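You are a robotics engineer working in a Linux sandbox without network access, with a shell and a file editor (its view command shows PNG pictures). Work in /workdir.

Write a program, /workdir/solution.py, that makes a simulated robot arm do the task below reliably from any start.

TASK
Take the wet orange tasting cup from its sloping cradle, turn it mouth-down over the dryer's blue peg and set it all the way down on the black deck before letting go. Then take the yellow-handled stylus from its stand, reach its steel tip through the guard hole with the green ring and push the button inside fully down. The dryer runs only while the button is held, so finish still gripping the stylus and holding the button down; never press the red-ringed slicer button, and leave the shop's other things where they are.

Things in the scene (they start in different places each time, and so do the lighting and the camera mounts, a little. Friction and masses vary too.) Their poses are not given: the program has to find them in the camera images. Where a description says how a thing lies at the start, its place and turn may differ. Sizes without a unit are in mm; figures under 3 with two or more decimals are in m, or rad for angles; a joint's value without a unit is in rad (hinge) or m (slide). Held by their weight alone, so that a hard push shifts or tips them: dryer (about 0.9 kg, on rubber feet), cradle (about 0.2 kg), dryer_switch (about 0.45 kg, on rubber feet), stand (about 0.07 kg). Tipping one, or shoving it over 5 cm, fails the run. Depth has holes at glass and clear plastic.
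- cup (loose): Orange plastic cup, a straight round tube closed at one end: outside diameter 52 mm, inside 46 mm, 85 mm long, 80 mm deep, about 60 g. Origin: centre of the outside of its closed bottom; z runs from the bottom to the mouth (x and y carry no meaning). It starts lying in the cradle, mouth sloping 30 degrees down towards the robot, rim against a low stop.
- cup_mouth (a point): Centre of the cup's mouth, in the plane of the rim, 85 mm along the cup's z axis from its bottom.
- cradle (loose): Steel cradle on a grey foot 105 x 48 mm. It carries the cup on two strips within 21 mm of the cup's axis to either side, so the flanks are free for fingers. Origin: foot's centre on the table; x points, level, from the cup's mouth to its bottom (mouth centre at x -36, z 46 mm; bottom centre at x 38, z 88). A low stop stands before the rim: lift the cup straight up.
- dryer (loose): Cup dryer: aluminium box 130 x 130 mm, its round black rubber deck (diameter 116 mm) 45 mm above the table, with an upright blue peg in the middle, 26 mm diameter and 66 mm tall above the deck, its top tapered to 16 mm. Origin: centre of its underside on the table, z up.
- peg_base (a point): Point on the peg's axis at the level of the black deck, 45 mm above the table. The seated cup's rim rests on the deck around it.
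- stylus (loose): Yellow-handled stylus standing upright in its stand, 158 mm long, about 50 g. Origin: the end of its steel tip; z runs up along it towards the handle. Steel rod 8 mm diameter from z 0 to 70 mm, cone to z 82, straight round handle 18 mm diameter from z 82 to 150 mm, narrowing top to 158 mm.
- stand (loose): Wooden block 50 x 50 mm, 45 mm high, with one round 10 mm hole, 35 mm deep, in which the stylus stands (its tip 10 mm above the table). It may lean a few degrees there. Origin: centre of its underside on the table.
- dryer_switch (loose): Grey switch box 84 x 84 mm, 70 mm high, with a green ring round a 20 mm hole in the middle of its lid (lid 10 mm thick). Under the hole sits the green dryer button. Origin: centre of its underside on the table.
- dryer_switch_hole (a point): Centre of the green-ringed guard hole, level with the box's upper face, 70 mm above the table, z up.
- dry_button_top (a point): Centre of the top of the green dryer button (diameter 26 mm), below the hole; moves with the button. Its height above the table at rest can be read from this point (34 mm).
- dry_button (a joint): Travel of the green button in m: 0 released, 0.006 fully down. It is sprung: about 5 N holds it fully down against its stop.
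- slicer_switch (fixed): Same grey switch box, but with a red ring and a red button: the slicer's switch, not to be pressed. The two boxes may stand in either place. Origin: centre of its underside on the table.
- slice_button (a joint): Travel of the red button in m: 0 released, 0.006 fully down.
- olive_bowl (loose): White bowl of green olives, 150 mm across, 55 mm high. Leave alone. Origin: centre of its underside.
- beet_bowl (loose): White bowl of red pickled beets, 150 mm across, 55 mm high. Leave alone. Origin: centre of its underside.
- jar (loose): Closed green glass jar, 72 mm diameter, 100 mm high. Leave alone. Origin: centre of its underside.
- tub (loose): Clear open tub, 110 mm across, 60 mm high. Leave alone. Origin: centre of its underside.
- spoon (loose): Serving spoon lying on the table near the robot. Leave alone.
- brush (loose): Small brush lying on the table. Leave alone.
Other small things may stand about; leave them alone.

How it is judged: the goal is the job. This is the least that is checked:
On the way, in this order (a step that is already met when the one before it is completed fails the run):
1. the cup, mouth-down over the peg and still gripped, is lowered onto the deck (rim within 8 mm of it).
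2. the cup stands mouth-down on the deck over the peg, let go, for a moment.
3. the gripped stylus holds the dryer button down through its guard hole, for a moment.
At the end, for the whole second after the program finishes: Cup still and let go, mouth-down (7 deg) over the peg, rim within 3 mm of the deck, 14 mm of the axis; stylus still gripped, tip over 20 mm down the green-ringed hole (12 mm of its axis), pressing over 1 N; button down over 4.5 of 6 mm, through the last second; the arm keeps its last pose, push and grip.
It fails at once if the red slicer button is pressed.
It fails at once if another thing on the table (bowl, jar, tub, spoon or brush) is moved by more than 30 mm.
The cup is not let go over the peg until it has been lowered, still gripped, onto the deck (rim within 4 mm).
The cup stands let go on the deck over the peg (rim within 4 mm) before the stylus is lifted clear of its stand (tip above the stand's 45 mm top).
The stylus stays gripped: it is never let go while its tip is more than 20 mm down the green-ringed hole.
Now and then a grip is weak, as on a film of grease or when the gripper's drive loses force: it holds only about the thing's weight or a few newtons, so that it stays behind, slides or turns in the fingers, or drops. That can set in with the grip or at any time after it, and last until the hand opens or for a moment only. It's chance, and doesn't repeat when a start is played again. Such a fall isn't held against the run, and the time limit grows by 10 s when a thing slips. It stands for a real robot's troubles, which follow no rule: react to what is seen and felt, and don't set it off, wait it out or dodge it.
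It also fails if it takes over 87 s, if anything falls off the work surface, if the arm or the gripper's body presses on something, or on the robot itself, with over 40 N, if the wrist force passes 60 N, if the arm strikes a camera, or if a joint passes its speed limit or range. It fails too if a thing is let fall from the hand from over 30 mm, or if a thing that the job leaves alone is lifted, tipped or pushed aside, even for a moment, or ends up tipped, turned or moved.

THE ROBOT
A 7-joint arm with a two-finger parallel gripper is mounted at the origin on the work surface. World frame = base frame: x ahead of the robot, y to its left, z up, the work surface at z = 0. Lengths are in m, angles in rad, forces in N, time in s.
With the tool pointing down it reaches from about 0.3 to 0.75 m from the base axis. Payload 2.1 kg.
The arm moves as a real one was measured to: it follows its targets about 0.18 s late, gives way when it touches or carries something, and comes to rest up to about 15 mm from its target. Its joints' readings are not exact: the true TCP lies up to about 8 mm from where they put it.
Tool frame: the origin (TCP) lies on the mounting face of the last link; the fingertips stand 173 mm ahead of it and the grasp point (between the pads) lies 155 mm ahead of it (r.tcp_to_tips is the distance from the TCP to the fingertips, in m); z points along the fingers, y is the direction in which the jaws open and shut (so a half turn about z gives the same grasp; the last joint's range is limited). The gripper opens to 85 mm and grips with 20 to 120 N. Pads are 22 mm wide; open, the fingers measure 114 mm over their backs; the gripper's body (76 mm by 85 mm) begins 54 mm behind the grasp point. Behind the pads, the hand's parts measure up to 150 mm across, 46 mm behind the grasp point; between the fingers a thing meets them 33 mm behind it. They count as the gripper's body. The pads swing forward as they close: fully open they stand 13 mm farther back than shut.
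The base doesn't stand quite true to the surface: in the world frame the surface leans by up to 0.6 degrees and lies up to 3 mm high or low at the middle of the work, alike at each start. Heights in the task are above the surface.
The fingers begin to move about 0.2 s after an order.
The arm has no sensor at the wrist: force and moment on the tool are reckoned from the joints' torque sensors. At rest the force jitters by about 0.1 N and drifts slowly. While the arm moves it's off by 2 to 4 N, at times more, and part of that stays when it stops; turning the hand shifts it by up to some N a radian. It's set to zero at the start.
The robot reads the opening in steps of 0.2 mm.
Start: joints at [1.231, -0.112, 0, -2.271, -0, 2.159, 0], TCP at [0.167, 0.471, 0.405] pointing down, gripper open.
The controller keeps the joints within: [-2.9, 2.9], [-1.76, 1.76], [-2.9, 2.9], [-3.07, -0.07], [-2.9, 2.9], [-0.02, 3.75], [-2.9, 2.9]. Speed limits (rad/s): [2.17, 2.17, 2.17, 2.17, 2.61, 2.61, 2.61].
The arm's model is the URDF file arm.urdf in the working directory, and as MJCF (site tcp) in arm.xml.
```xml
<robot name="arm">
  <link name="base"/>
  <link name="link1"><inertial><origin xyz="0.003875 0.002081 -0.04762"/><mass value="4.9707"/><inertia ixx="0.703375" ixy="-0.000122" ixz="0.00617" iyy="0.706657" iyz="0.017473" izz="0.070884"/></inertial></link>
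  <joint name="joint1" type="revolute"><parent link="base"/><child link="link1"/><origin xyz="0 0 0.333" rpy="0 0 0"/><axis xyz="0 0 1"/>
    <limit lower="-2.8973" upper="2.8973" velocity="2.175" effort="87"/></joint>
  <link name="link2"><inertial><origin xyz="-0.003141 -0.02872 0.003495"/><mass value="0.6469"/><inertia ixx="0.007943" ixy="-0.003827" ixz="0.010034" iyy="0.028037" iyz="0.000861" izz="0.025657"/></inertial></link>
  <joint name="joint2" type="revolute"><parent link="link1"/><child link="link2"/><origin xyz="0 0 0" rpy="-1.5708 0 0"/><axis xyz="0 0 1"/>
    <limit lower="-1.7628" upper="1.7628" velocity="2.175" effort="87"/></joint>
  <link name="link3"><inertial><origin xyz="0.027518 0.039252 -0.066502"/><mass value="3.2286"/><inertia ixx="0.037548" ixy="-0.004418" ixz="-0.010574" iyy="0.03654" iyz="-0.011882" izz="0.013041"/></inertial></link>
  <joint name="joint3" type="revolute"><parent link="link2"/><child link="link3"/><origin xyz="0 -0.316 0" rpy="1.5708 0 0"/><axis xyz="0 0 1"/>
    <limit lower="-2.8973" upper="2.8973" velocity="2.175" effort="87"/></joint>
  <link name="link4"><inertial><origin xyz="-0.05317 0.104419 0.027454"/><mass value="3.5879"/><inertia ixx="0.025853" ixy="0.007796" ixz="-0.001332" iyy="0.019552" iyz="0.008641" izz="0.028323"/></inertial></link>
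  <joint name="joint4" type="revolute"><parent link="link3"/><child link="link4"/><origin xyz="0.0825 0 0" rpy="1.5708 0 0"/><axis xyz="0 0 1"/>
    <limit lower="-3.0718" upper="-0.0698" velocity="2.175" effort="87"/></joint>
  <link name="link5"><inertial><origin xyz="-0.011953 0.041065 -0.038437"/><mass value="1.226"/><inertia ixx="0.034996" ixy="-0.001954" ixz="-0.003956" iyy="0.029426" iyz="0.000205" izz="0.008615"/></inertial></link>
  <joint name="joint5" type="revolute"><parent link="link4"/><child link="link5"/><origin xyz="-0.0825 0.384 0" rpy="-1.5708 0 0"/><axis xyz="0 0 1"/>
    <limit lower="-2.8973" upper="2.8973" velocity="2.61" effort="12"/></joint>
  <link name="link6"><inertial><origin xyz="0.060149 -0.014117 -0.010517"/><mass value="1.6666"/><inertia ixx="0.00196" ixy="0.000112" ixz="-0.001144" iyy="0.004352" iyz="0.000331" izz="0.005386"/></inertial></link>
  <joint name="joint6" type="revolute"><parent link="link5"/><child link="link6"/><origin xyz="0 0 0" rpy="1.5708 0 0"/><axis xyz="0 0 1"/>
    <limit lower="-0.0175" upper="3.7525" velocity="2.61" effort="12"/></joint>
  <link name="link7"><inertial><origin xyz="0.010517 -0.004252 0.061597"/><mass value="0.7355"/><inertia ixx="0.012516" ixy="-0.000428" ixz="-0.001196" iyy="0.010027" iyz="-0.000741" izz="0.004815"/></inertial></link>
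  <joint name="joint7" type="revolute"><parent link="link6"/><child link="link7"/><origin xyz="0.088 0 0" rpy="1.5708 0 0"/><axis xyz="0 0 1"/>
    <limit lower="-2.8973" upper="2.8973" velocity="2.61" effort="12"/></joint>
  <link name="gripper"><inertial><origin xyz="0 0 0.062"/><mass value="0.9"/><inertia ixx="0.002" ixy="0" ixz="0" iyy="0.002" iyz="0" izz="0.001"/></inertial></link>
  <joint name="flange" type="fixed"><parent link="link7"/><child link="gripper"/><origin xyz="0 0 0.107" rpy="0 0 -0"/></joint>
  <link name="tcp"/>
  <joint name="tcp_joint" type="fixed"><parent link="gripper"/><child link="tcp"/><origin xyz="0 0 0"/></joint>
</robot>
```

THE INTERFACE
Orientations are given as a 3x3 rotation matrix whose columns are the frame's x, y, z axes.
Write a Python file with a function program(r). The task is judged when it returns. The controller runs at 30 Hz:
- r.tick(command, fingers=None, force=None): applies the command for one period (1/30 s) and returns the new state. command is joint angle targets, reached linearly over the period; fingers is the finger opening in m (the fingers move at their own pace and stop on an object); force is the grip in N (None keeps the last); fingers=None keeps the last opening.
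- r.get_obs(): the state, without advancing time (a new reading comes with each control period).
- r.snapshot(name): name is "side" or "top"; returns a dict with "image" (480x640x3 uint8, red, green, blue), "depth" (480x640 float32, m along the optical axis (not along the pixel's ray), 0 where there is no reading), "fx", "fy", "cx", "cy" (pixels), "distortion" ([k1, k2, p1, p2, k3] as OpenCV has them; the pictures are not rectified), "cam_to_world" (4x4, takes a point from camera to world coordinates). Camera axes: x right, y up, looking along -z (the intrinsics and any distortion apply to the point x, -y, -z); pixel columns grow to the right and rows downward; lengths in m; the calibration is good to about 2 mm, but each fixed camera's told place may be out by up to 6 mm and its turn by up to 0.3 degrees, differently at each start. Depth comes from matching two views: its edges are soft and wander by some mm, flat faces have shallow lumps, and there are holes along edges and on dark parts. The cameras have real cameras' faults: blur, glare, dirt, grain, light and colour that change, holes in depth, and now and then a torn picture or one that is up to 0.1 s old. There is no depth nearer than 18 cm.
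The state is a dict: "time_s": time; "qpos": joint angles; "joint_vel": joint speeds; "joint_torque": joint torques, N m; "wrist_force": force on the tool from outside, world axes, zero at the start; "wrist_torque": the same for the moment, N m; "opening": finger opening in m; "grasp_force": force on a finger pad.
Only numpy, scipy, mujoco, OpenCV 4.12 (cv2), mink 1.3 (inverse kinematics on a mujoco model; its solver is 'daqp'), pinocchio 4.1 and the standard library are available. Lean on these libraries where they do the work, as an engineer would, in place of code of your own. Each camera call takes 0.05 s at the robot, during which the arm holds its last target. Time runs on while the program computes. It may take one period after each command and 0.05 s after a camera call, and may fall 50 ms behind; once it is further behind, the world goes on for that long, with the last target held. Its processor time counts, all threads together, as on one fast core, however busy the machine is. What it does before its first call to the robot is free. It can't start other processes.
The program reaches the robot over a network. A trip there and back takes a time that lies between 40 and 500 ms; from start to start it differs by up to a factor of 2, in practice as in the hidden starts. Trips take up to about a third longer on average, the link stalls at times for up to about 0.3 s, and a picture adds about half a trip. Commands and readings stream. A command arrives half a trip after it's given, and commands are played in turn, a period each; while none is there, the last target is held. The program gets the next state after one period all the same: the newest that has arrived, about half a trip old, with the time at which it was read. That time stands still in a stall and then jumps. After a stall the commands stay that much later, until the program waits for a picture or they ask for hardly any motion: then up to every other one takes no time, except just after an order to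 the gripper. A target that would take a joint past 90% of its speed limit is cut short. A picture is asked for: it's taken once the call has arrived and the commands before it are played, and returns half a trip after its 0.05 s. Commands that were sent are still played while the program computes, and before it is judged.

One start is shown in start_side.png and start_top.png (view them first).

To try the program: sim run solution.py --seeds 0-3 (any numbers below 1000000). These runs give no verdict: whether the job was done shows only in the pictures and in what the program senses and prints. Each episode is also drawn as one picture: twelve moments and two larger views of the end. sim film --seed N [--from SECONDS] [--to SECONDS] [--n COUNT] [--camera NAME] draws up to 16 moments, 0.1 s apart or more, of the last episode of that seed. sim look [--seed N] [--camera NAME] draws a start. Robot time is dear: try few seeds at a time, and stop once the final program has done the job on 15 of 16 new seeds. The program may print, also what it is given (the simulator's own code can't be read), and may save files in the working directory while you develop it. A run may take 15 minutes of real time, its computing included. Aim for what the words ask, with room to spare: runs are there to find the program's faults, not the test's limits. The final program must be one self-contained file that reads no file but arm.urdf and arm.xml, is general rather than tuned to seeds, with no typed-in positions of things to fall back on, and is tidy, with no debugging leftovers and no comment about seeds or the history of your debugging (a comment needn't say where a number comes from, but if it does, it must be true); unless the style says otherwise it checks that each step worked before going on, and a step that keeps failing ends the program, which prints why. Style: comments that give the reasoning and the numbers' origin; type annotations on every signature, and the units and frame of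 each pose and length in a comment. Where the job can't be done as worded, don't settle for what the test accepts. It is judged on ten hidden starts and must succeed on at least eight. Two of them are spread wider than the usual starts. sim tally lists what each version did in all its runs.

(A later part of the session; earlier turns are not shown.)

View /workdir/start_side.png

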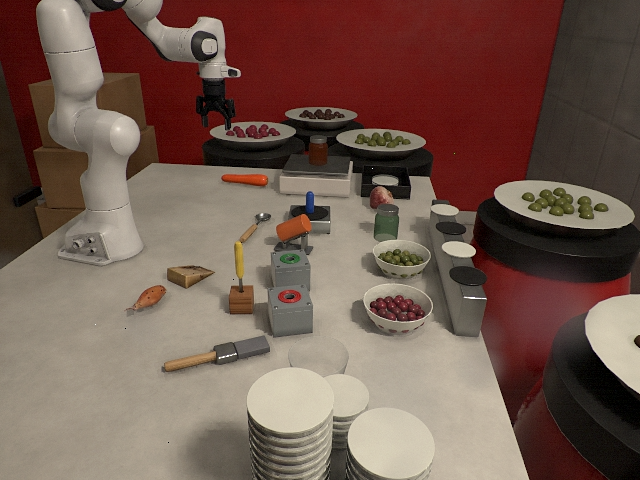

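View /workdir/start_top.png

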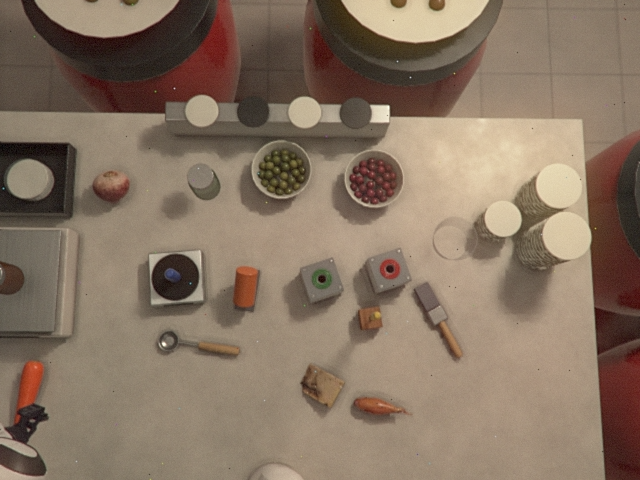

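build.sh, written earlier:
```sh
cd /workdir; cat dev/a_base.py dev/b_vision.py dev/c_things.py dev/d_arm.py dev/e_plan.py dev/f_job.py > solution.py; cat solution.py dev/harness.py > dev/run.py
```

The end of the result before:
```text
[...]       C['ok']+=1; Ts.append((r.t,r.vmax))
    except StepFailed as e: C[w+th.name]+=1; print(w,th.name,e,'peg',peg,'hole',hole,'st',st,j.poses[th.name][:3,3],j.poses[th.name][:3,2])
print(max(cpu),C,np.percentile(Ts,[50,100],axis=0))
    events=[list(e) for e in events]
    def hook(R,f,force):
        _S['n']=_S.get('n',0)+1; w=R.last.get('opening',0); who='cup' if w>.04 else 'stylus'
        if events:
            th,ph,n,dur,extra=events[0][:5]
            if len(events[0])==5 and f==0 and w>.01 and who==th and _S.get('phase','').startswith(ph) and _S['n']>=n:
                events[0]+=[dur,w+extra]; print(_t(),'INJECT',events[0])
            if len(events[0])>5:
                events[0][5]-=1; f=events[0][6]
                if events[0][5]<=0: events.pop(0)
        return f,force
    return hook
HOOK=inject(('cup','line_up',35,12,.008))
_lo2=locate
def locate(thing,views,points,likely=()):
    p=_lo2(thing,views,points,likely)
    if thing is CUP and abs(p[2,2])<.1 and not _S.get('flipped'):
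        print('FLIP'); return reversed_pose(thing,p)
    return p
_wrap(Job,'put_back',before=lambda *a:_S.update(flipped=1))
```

```bash
cd /workdir && sed -n 262,300p dev/f_job.py; OMP_NUM_THREADS=1 python dev/t9.py wide 2>&1 | tail -5; cat dev/fake.py
```

```bash
cd /workdir && cat dev/run.py > dev/injA.py; echo "HOOK=inject(('stylus','line_up',22,12,.006))" >> dev/injA.py; cat dev/run.py > dev/injB.py; echo "HOOK=inject(('cup','line_up',35,12,.008))" >> dev/injB.py; sim run dev/injA.py --seeds 13; sim run dev/injB.py --seeds 10
```

```text
        arm.settle()
        return arrived and arm.hand[2, 3] - hand[2, 3] < 0.003

    def let_go(self) -> None:
        """Open the fingers and raise the hand clear of the thing."""
        arm = self.arm
        arm.wrench = np.zeros(6)
        arm.set_fingers(self.opening, GENTLE)
        arm.move(shifted(arm.hand, LIFT * UP))

    # --------------------------------------------------------------------------------- steps

    def best_grasps(self, thing: Thing, pose: Array, count: int) -> list[Grasp]:
        """Up to `count` of the best grasps that the arm can make on a thing resting at a pose."""
        arm = self.arm
        obstacles = self.obstacles(pose[:3, 3], thing)
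        upright = pose[2, 2] > 0.97  # then the hand will keep its lean, and the cameras must cope with it
        best: list[Grasp] = []
        for cost, hand, width in sorted(((cost + upright * blindness(hand, self.scene.cameras), hand, width)
                                         for hand, width, cost in grasps(thing, pose)), key=first):
            if len(best) == count and cost > best[-1].cost:
                break  # the costs still to be added can only make the rest worse
            q = arm.posture(hand @ pose_of(-STAND_OFF * UP))
            if q is None or arm.posture(hand) is None or arm.posture(shifted(hand, LIFT * UP)) is None:
                continue
            for room, extra in ((FINGER_ROOM, 0.0), (0.014, 1.0)):  # m; open less only where it is tight
                opening = min(width + room, OPEN)
                boxes = hand_boxes(opening) + [WRIST]
                gap = min(clearance(hand, boxes, obstacles), lowest(hand, boxes[2:]),
                          clearance(hand @ pose_of(-STAND_OFF / 2 * UP), boxes, obstacles))
                if (total := cost + extra + effort(q, arm.q) + crowding(gap)) < np.inf:
                    best = sorted([*best, Grasp(total, hand, q, width, opening)], key=lambda g: g.cost)[:count]
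                if crowding(gap) == 0:
                    break
        return best

    def pick(self, thing: Thing) -> None:
        """Grip a thing where it rests, lift it clear and see that it came along."""
        arm, pose = self.arm, self.poses[thing.name]
0 Counter({'ok': 120, 'skip': 20}) [[30.05  1.36]
 [32.27  1.39]]
# offline dry run: planning only, on saved start pictures
import sys,pickle,time; sys.path.insert(0,'.')
from solution import *
import solution as S
np.set_printoptions(precision=2,suppress=True,linewidth=200)
class Fake:
    def __init__(s,d): s.d=d; s.t=0; s.q=np.array([1.231,-.112,0,-2.271,0,2.159,0]); s.o=.085; s.w=0; s.k=0; s.job=None; s.vmax=0
    def get_obs(s): return dict(time_s=s.t,qpos=s.q.copy(),opening=s.o,wrist_force=np.zeros(3),grasp_force=80)
    def snapshot(s,n): s.t+=.3; s.k+=1; return s.d[n][(s.k//2)%3]
    def tick(s,c,f,force):
        s.t+=1/30; q=s.job.arm.q; s.vmax=max(s.vmax,abs(q-s.q).max()*30); s.q=q.copy(); s.o=max(f,s.w if s.o>=s.w else 0); return s.get_obs()
def make(i):
    r=Fake(pickle.load(open(f'data/s{i}.pkl','rb'))); j=r.job=Job(r); j.measure_held=lambda th:j.arm.hand@j.in_hand; return r,j
def show(r,j,w,t): h=j.arm.hand; print(f'  {w:8s} t={r.t:.1f} cpu={time.process_time()-t:.2f}',h[:3,3],'z',h[:3,2],'y',h[:3,1],j.arm.q,round(r.vmax,2))
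if __name__=='__main__':
  for i in range(8):
    t=time.process_time(); r,j=make(i); print(i,round(time.process_time()-t,2))
    for th,pt,drop in ((CUP,j.scene.peg+.078*UP,.078),(STYLUS,j.scene.hole+.012*UP,.054)):
        r.w=0; j.arm.fingers=0
        t=time.process_time(); j.travel(next(j.showing_postures(j.poses[th.name][:3,3])),None); show(r,j,'show',t)
        r.w=2*th.radius; t=time.process_time(); j.pick(th); show(r,j,'pick',t)
        t=time.process_time(); j.line_up(th,pt,drop); show(r,j,'line',t)
        j.lower(j.hand_for(pt-drop*UP),.06,7)
        if th is CUP: j.poses['cup']=j.arm.hand@j.in_hand; j.let_go(th); j.arm.move(shifted(j.arm.hand,.04*UP))
```

```text
seed 13: stopped at 97.01 s: out of time (97.01 s, 6.29 s of it while the program computed)
  peaks (forces smoothed over 0.04 s; joint_speed as a share of its limit): {'wrist_N': 6.38, 'joint_speed': 0.62}
  printed:
    [  1.8]  locate cup [434.9  34.5  46.6] ax[ 51.3 -22.9  29.3]
    [  1.8]  locate stylus [ 401.8 -143.4   10.5] ax[-0.1  0.9 89.1]
    [  1.8] peg [624.6 330.   45. ] hole [ 601.  -286.1   70. ] delay 0.29
    [  4.7] calib [ 4.8  5.6 -3.6] at [380.9  70.8 126.3] ax[ -0.  -34.5 -55.5]
    [  9.8]  trim [1.1 0.1 0.2] [485.3   9.4  82.2] ax[-14.1   7.  -74.3] q [-0.08, 0.26, 0.04, -2.23, 0.13, 2.24, 0.32]
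    [ 10.5]  fingers 51.0 gf 62 F [ 6.4  2.4 -1. ]
    [ 13.0]  held cup [436.4  34.8 121.5] ax[ 51.  -22.8  29.7] vs exp [ 0.3 -0.1 -0.3] 0.3deg 42 1.00 open 51.0 gf 62 F [ 6.9  2.3 -1.2]
    [ 16.6]  held cup [624.1 329.5 120.7] ax[ 0.2 -0.2 89.7] vs exp [ 0.4  0.2 -0.9] 0.1deg 63 0.88 open 51.0 gf 62 F [ 4.4  5.4 -2.3]
    [ 18.9]  lower True [-0.5 -0.8 -1.1] F [ 3.   5.1 -1.3]
    [ 20.0]  lower False [-0.2 -0.6  5.8] F [0.8 4.5 2.8]
    [ 20.6]  held cup [624.  330.5  45.1] ax[ 0.8 -0.7 88.9] vs exp [-0.2  0.9  0.3] 0.8deg 62 0.93 open 51.0 gf 63 F [0.8 4.7 2.7]
    [ 21.8]  fingers 84.9 gf 0 F [3.6 5.7 0.2]
    The cup stands on the deck.
    [ 29.7] calib [ 5.3  5.  -4.1] at [ 342.2 -173.3  169.1] ax[ 16.3  29.5 -55.5]
    [ 35.0]  trim [ 0.3  0.3 -0. ] [ 401.5 -141.3  141.4] ax[  0.1  -0.9 -89.1] q [-0.35, -0.16, -0.0, -2.63, -0.01, 2.49, -0.61]
    [ 35.8]  fingers 16.3 gf 78 F [1.9 4.4 0.6]
    [ 38.2]  held stylus [ 400.9 -142.5   86.6] ax[-0.   0.9 89.1] vs exp [-0.1  0.   0.8] 0.1deg 50 1.00 open 16.3 gf 78 F [ 2.2  3.8 -0.3]
    [ 39.1] INJECT ['stylus', 'line_up', 22, 12, 0.006, 12, 0.022261999999999997]
    Try 1 with the stylus failed: the stylus has slipped out of the fingers.
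    [ 47.6]  locate stylus [ 446.1 -295.5   -0. ] ax[ 67.2 -19.3  11.8]
    [ 48.5]  locate stylus [ 446.5 -295.5   -0. ] ax[ 66.9 -19.5  11.9]
    [ 55.7]  correct [ 0.6  1.4 -0. ]
    [ 55.7]  trim [ 0.6  1.4 -0. ] [ 459.4 -300.2   22. ] ax[ 11.2  -4.  -78.1] q [-0.66, 0.39, 0.07, -2.38, 0.18, 2.98, -0.43]
    [ 56.5]  fingers 3.8 gf 79 F [4.3 4.  1.4]
    [ 57.3]  fingers 41.0 gf 0 F [4.7 4.5 0.7]
    Try 2 with the stylus failed: the fingers shut to 4 mm, which is not the stylus's width.
    [ 66.0]  locate stylus [ 448.3 -302.6    7.5] ax[ 73.1 -16.9   0.6]
    [ 66.9]  locate stylus [ 449.1 -303.1    7.5] ax[ 73.3 -16.7   0.5]
    [ 73.5]  trim [0.4 0.3 0.5] [ 466.2 -308.2   20.3] ax[  0.5  -0.1 -89.5] q [-0.61, 0.45, 0.0, -2.19, 0.01, 2.65, -0.33]
    [ 74.3]  fingers 4.3 gf 79 F [5.2 3.4 1.1]
    [ 75.3]  held stylus [ 449.  -302.9    6.3] ax[ 73.3 -16.7   1.1] vs exp [-0.6  0.  -2.7] 0.5deg 63 0.92 open 7.8 gf 2 F [4.8 3.2 0.6]
    [ 76.3]  lower True [0.9 0.  0.9] F [ 4.7  3.6 -0.1]
    [ 77.1]  fingers 41.0 gf 0 F [4.9 4.  0.1]
    Try 3 with the stylus failed: the grip on the stylus gave way, so it was put back.
    [ 84.2]  trim [0.4 0.3 0.4] [ 466.2 -308.2   20.3] ax[  0.5  -0.1 -89.5] q [-0.61, 0.45, 0.0, -2.19, 0.01, 2.65, -0.33]
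    [ 85.0]  fingers 4.3 gf 79 F [3.5 2.8 0.4]
    [ 87.4]  held stylus [ 449.2 -302.2   82.1] ax[ 73.3 -16.7   0.6] vs exp [ 0.3 -0.1 -1.3] 0.1deg 77 1.00 open 4.3 gf 79 F [ 3.8  5.4 -1.6]
    Try 4 with the stylus failed: the stylus is held by the wrong end.
    [ 92.4]  lower True [-0.1  0.   0.2] F [7.3 1.1 0.4]
    [ 93.2]  fingers 41.0 gf 0 F [7.  1.1 0.9]
    [ 96.5] end F [ 6.1  1.7 -0.2]
    key 0.36118
seed 13 drawn, picture: /workdir/pics/film_26_13.png
1 run
seed 10: ran (88.75 s, 6.58 s of it while the program computed)
  peaks (forces smoothed over 0.04 s; joint_speed as a share of its limit): {'wrist_N': 12.41, 'joint_speed': 0.61}
  printed:
    [  1.7]  locate cup [524.9  -6.2  45.9] ax[57.2 12.2 29.9]
    [  1.7]  locate stylus [ 415.2 -140.8   10.4] ax[-0.4  0.6 89.3]
    [  1.7] peg [565.4 229.3  45. ] hole [ 539.5 -126.2   70. ] delay 0.24
    [  5.3] calib [-4.9  3.6 -5.3] at [490.9  28.1 124.4] ax[ -0.  -34.6 -55.4]
    [  9.7]  trim [1.2 0.2 0.2] [579.1   7.5  82.1] ax[-14.7  -3.6 -74.9] q [0.03, 0.52, -0.01, -1.8, -0.05, 2.07, -0.2]
    [ 10.4]  fingers 51.0 gf 62 F [-0.1  0.  -1.8]
    [ 12.7]  held cup [527.5  -5.8 121.7] ax[56.9 12.2 30.2] vs exp [1.6 0.4 0.1] 0.1deg 46 0.94 open 51.0 gf 62 F [ 0.3  1.8 -0.4]
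    [ 14.1] INJECT ['cup', 'line_up', 35, 12, 0.008, 12, 0.059035000000000004]
    Try 1 with the cup failed: the cup has slipped out of the fingers.
    [ 21.2]  locate cup [671.1  33.3  84.8] ax[  0.1   0.4 -89.6]
    [ 22.0]  locate cup [671.2  32.9  84.8] ax[  0.2   0.4 -89.5]
    [ 27.4]  trim [-0.7  0.6 -1. ] [668.7  35.6  66.3] ax[ 30.1 -29.7 -45.2] q [0.6, 0.6, -0.5, -2.0, -1.2, 2.76, -1.02]
    [ 28.1]  fingers 50.9 gf 62 F [ 0.9 -3.2 -0.2]
    [ 30.6]  held cup [670.1  33.6 158.6] ax[  0.    1.2 -88.8] vs exp [-0.4 -0.4 -0.8] 0.4deg 69 0.97 open 50.9 gf 62 F [-0.  -3.9  0.1]
    Try 2 with the cup failed: the cup is held by the wrong end.
    [ 38.3]  lower True [1.2 0.3 0.4] F [2.5 1.1 1. ]
    [ 39.0]  fingers 84.9 gf 0 F [2.9 1.  0.1]
    [ 46.7]  locate cup [417.7  75.   23.7] ax[ 30.2 -59.8   1.9]
    [ 47.4]  locate cup [417.7  75.1  23.2] ax[ 29.9 -60.    2.2]
    [ 52.3]  trim [ 1.2 -0.4  0.1] [450.5  18.2  29.8] ax[-15.7  28.  -57.2] q [-0.32, 0.41, 0.15, -2.21, 0.47, 2.19, 0.52]
    [ 53.1]  fingers 50.9 gf 62 F [3.  1.7 0.8]
    [ 55.6]  held cup [419.9  74.1  98.8] ax[ 30.  -59.9   2.7] vs exp [ 0.3 -0.8  0.2] 0.0deg 15 0.71 open 50.9 gf 62 F [ 1.5  1.8 -0.8]
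    [ 59.0]  held cup [565.6 230.3 121. ] ax[ 0.6 -2.1 87.8] vs exp [-0.  -0.1 -0.9] 1.5deg 82 0.91 open 50.9 gf 62 F [ 4.1 -1.8  0.4]
    [ 60.0]  correct [ 0.3 -0.2 -0.5]
    [ 60.5]  held cup [565.1 230.7 122.2] ax[ 0.5 -1.5 88.4] vs exp [-0.4  1.  -0.2] 1.0deg 85 0.92 open 50.9 gf 62 F [ 4.8 -2.1  0.4]
    [ 62.7]  lower True [ 0.2  0.7 -0.6] F [ 3.  -1.9  0.1]
    [ 63.8]  lower False [0.5 1.6 5.4] F [ 2.4 -1.   2.6]
    [ 64.3]  held cup [565.4 232.8  44. ] ax[ 0.1 -0.7 89.3] vs exp [-0.4  1.2 -0.3] 0.1deg 82 1.00 open 50.9 gf 62 F [ 2.5 -1.1  2.7]
    [ 65.2]  fingers 84.9 gf 0 F [ 3.4 -0.7  0.3]
    The cup stands on the deck.
    [ 71.7] calib [-4.4  2.9 -5.3] at [ 355.2 -200.7  169.9] ax[ 16.4  29.4 -55.5]
    [ 76.7]  trim [ 0.  -0.7 -0. ] [ 414.3 -139.5  141.4] ax[  0.4  -0.6 -89.3] q [-0.34, -0.11, 0.0, -2.57, 0.0, 2.48, -0.6]
    [ 77.4]  fingers 16.3 gf 78 F [-1.   1.2  0.1]
    [ 79.7]  held stylus [ 415.2 -140.    86.3] ax[-0.3  0.6 89.3] vs exp [0.2 0.1 0.2] 0.2deg 44 1.00 open 17.6 gf 8 F [ 2.   0.8 -2.2]
    [ 81.6]  held stylus [ 541.9 -126.1   80.6] ax[ 0. -0. 90.] vs exp [ 0.  -0.  -0.5] 0.1deg 47 1.00 open 17.6 gf 8 F [2.  1.  0.7]
    [ 82.6]  correct [0.5 0.5 0.3]
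    [ 82.9]  held stylus [ 539.9 -125.8   82.6] ax[-0.  0. 90.] vs exp [-0.3 -0.1  0.2] 0.1deg 48 1.00 open 17.6 gf 8 F [1.8 1.3 0.4]
    [ 84.9]  lower True [ 0.1 -0.3  0.3] F [0.3 2.6 0.2]
    [ 85.1]  held stylus [ 539.7 -126.6   42.1] ax[ 0.   0.1 89.9] vs exp [ 0.1  0.  -0.2] 0.0deg 28 1.00 open 17.6 gf 8 F [0.1 2.6 0.2]
    [ 87.1]  held stylus [ 539.8 -126.8   27.1] ax[-0.1  0.  89.9] vs exp [0.2 0.1 3. ] 0.1deg 23 1.00 open 16.3 gf 79 F [ 0.2  3.8 12.9]
    The dryer's button is held down.
    [ 87.1] end F [ 0.2  3.8 12.9]
    key 0.33345
seed 10 drawn, picture: /workdir/pics/film_27_10.png
1 run
```

View /workdir/pics/film_26_13.png

```bash
cd /workdir && cat dev/t14.py dev/vr.py; for s in 1 2 3; do OMP_NUM_THREADS=1 python dev/t9.py wide $s 2>&1 | tail -5 & done; wait
```

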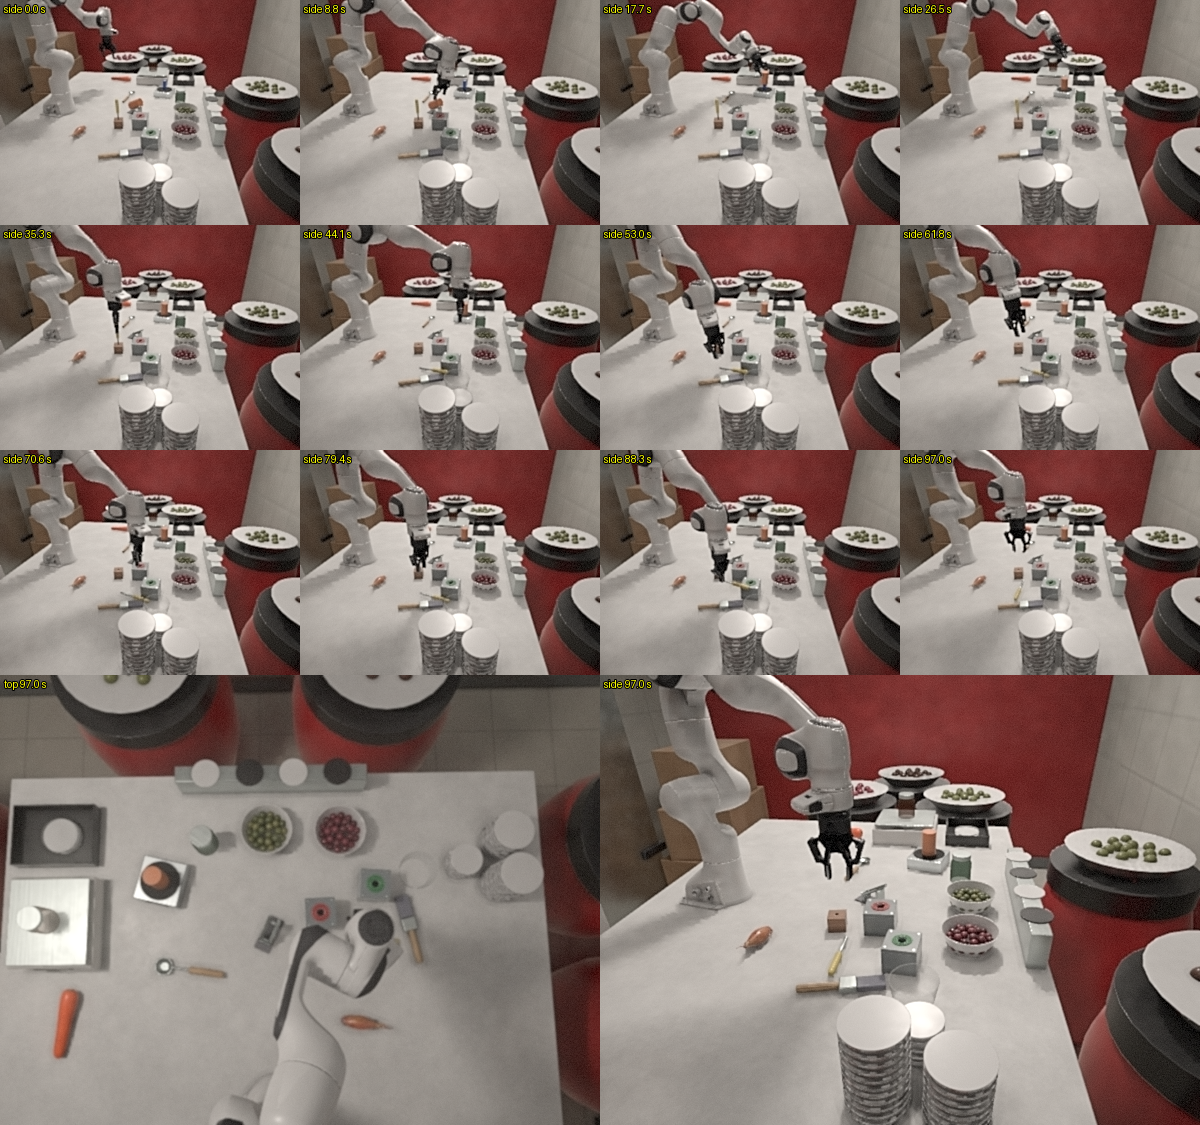

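```text
import sys; sys.path.insert(0,'dev')
from fake import *
from vr import load
for key,th in (('B13',STYLUS),('C10',CUP),('B14',STYLUS)):
    sh,log,fits,S_=load(key)
    r=Fake({n:[x for m,o,x in sh[:6] if m==n] for n in('top','side')}); j=r.job=Job(r)
    if th is STYLUS: j.poses['cup']=pose_of(j.scene.peg)
    k=[f[0] for f in fits if f[3] is None and f[0]<=len(sh)][-1]
    j.look=lambda *a:[View(j.scene.cameras[m],[x]) for m,_,x in sh[k-2:k]]; j.measure_held=lambda th:j.arm.hand@j.in_hand
    j.find_again(th); G=j.best_grasps(th,j.poses[th.name],4); print(key,j.poses[th.name][:3,3],j.poses[th.name][:3,2],[(round(g.cost,1),g.width,g.opening) for g in G])
    im=np.clip(j.views[0].image*160,0,255).astype(np.uint8)[...,::-1].copy()
    for u in j.views[0].camera.project(j.clutter).round().astype(int): im[u[1],u[0]]=(0,0,255)
    try:
        r.w=G[0].width; j.pick(th); print(j.arm.hand[:3,3],j.arm.hand[:3,2])
        for s in j.open_spots(th): cv2.circle(im,tuple(j.views[0].camera.project(s[None])[0].astype(int)),4,(255,0,0),-1)
        try: j.require_upper_grip(th)
        except Regrip: t=time.process_time(); j.lay_down(th); print('laid',j.poses[th.name][:3,3],j.poses[th.name][:3,2],time.process_time()-t)
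    except (StepFailed,IndexError) as e: print(e)
    cv2.imwrite(f'/tmp/{key}.png',im)
cv2.imwrite('pics/vr.png',np.hstack([cv2.imread(f'/tmp/{k}.png') for k in('B13','C10','B14')]))
import sys,pickle; sys.path.insert(0,'.')
from solution import *
exec('def draw'+open('dev/t1.py').read().split('def draw')[1].split('if __name__')[0])
np.set_printoptions(precision=1,suppress=True,linewidth=200)
def load(key):
    sh,log,fits=pickle.load(open(f'data/run_{key}.pkl','rb'))
    sh=[(n,o,dict(x,depth=x['depth'].astype(np.float32)/1e4)) for n,o,x in sh]
    S=survey({n:[x for m,o,x in sh[:6] if m==n] for n in('top','side')}); return sh,log,fits,S
def views_of(sh,S,k,n,hand,o):
    V=[View(S.cameras[m],[x],hand,hand_boxes(o['opening'])) for m,_,x in sh[k-n:k]]
    return V
import os; REFIT=os.environ.get('REFIT')
if __name__=='__main__':
  tiles=[]
  for key in sys.argv[1:]:
    sh,log,fits,S=load(key)
    for k,n,name,hand,exp,pose,o in fits[2:]:
        if k>len(sh): break
        th=CUP if name=='cup' else STYLUS
        V=views_of(sh,S,k,n,hand,o)
        if hand is not None and REFIT:
            f=locate_held(th,V,hand,exp); print(key,round(o['time_s'],1),name,pose[:3,3]*1e3,'->',f.pose[:3,3]*1e3,np.degrees(f.pose[:2,2]),f.hits,round(f.share,2),round(end_is_open(V,f.pose),2) if th is CUP else ''); pose=f.pose
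        for v in V:
            im=draw(v,th.parts,pose,40,4,c=[0,0,.05]); cv2.putText(im,f"{key} {o['time_s']:.1f}",(2,14),0,.5,(0,255,0)); tiles.append(im)
  while len(tiles)%6: tiles.append(tiles[0]*0)
  cv2.imwrite('pics/vr.png',np.vstack([np.hstack(tiles[i:i+6]) for i in range(0,len(tiles),6)]))
pick stylus the stylus lies where the hand cannot grip it peg [0.5  0.2  0.04] hole [ 0.63 -0.31  0.07] st [ 0.46 -0.06  0.01] [ 0.46 -0.06  0.01] [0. 0. 1.]
0 Counter({'ok': 119, 'skip': 25, 'pickstylus': 1}) [[29.97  1.35]
 [32.67  1.39]]
0 Counter({'ok': 120, 'skip': 29}) [[30.2   1.35]
 [32.07  1.39]]
0 Counter({'ok': 120, 'skip': 30}) [[30.17  1.35]
 [32.37  1.39]]
```

```bash
cd /workdir && sed -e "s/print(w,th.name,e,'peg'.*/print(w,th.name,e,j.arm.q,j.arm.hand[:3,3],j.arm.state['opening']); G=j.best_grasps(th,j.poses[th.name],4); print([(g.cost,g.stand_off,j.arm.kinematics.slack(g.stand_off)) for g in G]); pickle.dump((j.arm.q,j.poses,j.clutter,j.cradle,G),open('\/tmp\/dbg.pkl','wb')); break/" dev/t9.py > dev/t9b.py; OMP_NUM_THREADS=1 python dev/t9b.py wide 1 2>&1 | tail -8
cat > /tmp/d.py <<E
import sys; sys.path.insert(0,'dev')
from fake import *
r,j=make(1); q,j.poses,j.clutter,j.cradle,G=pickle.load(open('/tmp/dbg.pkl','rb')); j.arm.q=q; r.q=q; r.o=0; j.arm.state=r.get_obs(); j.arm.fingers=.051
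for g in G:
  for rise in (0,.03,.06,.1,.15):
    try:
        p=j.arm.kinematics.path(q,g.stand_off,rise*UP); print(rise,[round(1e3*clearance(j.arm.at(p(s)),hand_boxes(0)+[WRIST],j.obstacles(j.arm.at(p(s))[:3,3],None))) for s in np.linspace(0,1,13)])
    except StepFailed as e: print(rise,e)
E
OMP_NUM_THREADS=1 python /tmp/d.py
```

```text
0 Counter({'ok': 120, 'skip': 29}) [[30.2   1.35]
 [32.07  1.39]]
Traceback (most recent call last):
  File "/tmp/d.py", line 3, in <module>
    r,j=make(1); q,j.poses,j.clutter,j.cradle,G=pickle.load(open('/tmp/dbg.pkl','rb')); j.arm.q=q; r.q=q; r.o=0; j.arm.state=r.get_obs(); j.arm.fingers=.051
                                                            ~~~~^^^^^^^^^^^^^^^^^^^^^
FileNotFoundError: [Errno 2] No such file or directory: '/tmp/dbg.pkl'
```

```bash
cd /workdir && for s in 2 3; do (OMP_NUM_THREADS=1 python dev/t9b.py wide $s 2>&1 | tail -8) & done; wait; OMP_NUM_THREADS=1 python /tmp/d.py
```

```text
pick stylus the stylus lies where the hand cannot grip it [-0.79 -0.31  0.64 -2.83 -1.85  3.11 -0.9 ] [ 0.4  -0.03  0.13] 0
[(np.float64(0.6333761776737741), array([-0.14, -0.17,  0.  , -2.45,  0.01,  2.3 , -0.41]), 0.48109516800181135), (np.float64(0.6333761776737742), array([-0.14, -0.17,  0.  , -2.45,  0.01,  2.3 , -0.41]), 0.4810951680018108), (np.float64(1.270859441752856), array([-0.14, -0.17,  0.  , -2.45,  0.01,  2.3 , -0.14]), 0.48109516850858874), (np.float64(1.2708594417528565), array([-0.14, -0.17,  0.  , -2.45,  0.01,  2.3 , -0.14]), 0.48109516850858564)]
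0 Counter({'ok': 113, 'skip': 21, 'pickstylus': 1}) [[29.93  1.35]
 [32.67  1.39]]
0 Counter({'ok': 120, 'skip': 30}) [[30.17  1.35]
 [32.37  1.39]]
0 [38, 32, 24, 16, 12, 11, 6, 0, 0, 1, 6, 12, 20]
0.03 [38, 32, 25, 16, 15, 16, 18, 20, 21, 22, 22, 21, 20]
0.06 [38, 31, 23, 28, 34, 40, 44, 46, 46, 43, 38, 31, 20]
0.1 the arm has no path to its next pose
0.15 the arm has no path to its next pose
0 [38, 32, 24, 16, 12, 11, 6, 0, 0, 1, 6, 12, 20]
0.03 [38, 32, 25, 16, 15, 16, 18, 20, 21, 22, 22, 21, 20]
0.06 [38, 31, 23, 28, 34, 40, 44, 46, 46, 43, 38, 31, 20]
0.1 the arm has no path to its next pose
0.15 the arm has no path to its next pose
0 [38, 31, 24, 16, 13, 12, 7, 0, 0, 1, 6, 12, 20]
0.03 [38, 31, 25, 16, 15, 16, 18, 20, 21, 22, 22, 21, 20]
0.06 [38, 31, 23, 28, 34, 40, 44, 46, 45, 43, 38, 31, 20]
0.1 the arm has no path to its next pose
0.15 the arm has no path to its next pose
0 [38, 31, 24, 16, 13, 12, 7, 0, 0, 1, 6, 12, 20]
0.03 [38, 31, 25, 16, 15, 16, 18, 20, 21, 22, 22, 21, 20]
0.06 [38, 31, 23, 28, 34, 40, 44, 46, 45, 43, 38, 31, 20]
0.1 the arm has no path to its next pose
0.15 the arm has no path to its next pose
```

```bash
cd /workdir && python - <<'E'
import sys; sys.path.insert(0,'dev')
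from edit import sub
sub('dev/f_job.py',
("        spots = spots[np.abs(np.hypot(spots[:, 0], spots[:, 1]) - 0.5) < 0.12]\n",
 "        spots = spots[np.abs(np.hypot(spots[:, 0], spots[:, 1]) - 0.52) < 0.1]  # the middle of the reach\n"),
('''    def arch(self, start: Array, end: Array, carried: Thing | None) -> CubicSpline | None:
        """The lowest arch between two postures (rad) that clears everything, or None."""''',
'''    def arch(self, start: Array, end: Array, carried: Thing | None, margin: float) -> CubicSpline | None:
        """The lowest arch between two postures (rad) that clears everything by a margin (m), or None."""'''),
("        # 30 mm is wanted, tapering at 1 in 4 towards each end to whatever there is there.\n",
 "        # The margin tapers at 1 in 4 towards each end, to whatever room there is there.\n"),
("np.minimum(0.03, np.minimum(gap(start)","np.minimum(margin, np.minimum(gap(start)"),
(("    def way(self","    def travel(self"),
'''    def way(self, q: Array, carried: Thing | None) -> list[CubicSpline]:
        """Paths that lead to joint angles (rad): one arch, or, from a tight spot, first 0.1 m straight
        up. Empty if there is no way."""
        arm = self.arm
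        for margin, rise in product((0.03, 0.02), (0.0, 0.1)):  # m; the hand's place is known to about 0.01
            try:
                high = arm.nearby(shifted(arm.at(arm.q), rise * UP), arm.q)
                climb = [arm.kinematics.path(arm.q, high)] if rise else []
            except StepFailed:
                continue
            if (path := self.arch(high, q, carried, margin)) is not None:
                return [*climb, path]
        return []

'''),
("self.arm.follow(path, 0.3)","self.arm.follow(path, 0.4)"),
("        arm.set_fingers(0.0, thing.grip_force)\n",
 "        # On the thin rod only the pads' very tips bear, and the full force would bend them together.\n"
 "        arm.set_fingers(0.0, thing.grip_force if grasp.width > thing.radius else thing.grip_force / 2)\n"),
)
E
cat dev/edit.py; sh dev/build.sh; grep -n "def travel" solution.py; for s in 1 2 3; do OMP_NUM_THREADS=1 python dev/t9.py wide $s 2>&1 | tail -5 & done; OMP_NUM_THREADS=1 python dev/t9.py drop | tail; wait
```

```text
def sub(f,*pairs):
    s=open(f).read()
    for a,b in pairs:
        if isinstance(a,tuple):
            i=s.index(a[0]); j=s.index(a[1],i); s=s[:i]+b+s[j:]
        else:
            assert a in s,(f,a); s=s.replace(a,b)
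    open(f,'w').write(s)
1169:    def travel(self, way: Sequence[CubicSpline], carried: Thing | None) -> None:
0 Counter({'ok': 120, 'skip': 2}) [[29.7   1.35]
 [31.2   1.38]]
0 Counter({'ok': 120, 'skip': 7}) [[29.75  1.35]
 [31.57  1.38]]
0 Counter({'ok': 120, 'skip': 6}) [[29.75  1.34]
 [31.57  1.38]]
pick stylus the stylus lies where the hand cannot grip it peg [0.51 0.31 0.04] hole [ 0.67 -0.17  0.07] st [ 0.51 -0.07  0.01] [ 0.64 -0.06  0.01] [-0.89 -0.45  0.  ]
0.32508912900000553 Counter({'ok': 119, 'regripcup': 31, 'regripstylus': 18, 'skip': 3, 'pickstylus': 1}) [[38.17  1.37]
 [79.13  1.47]]
```

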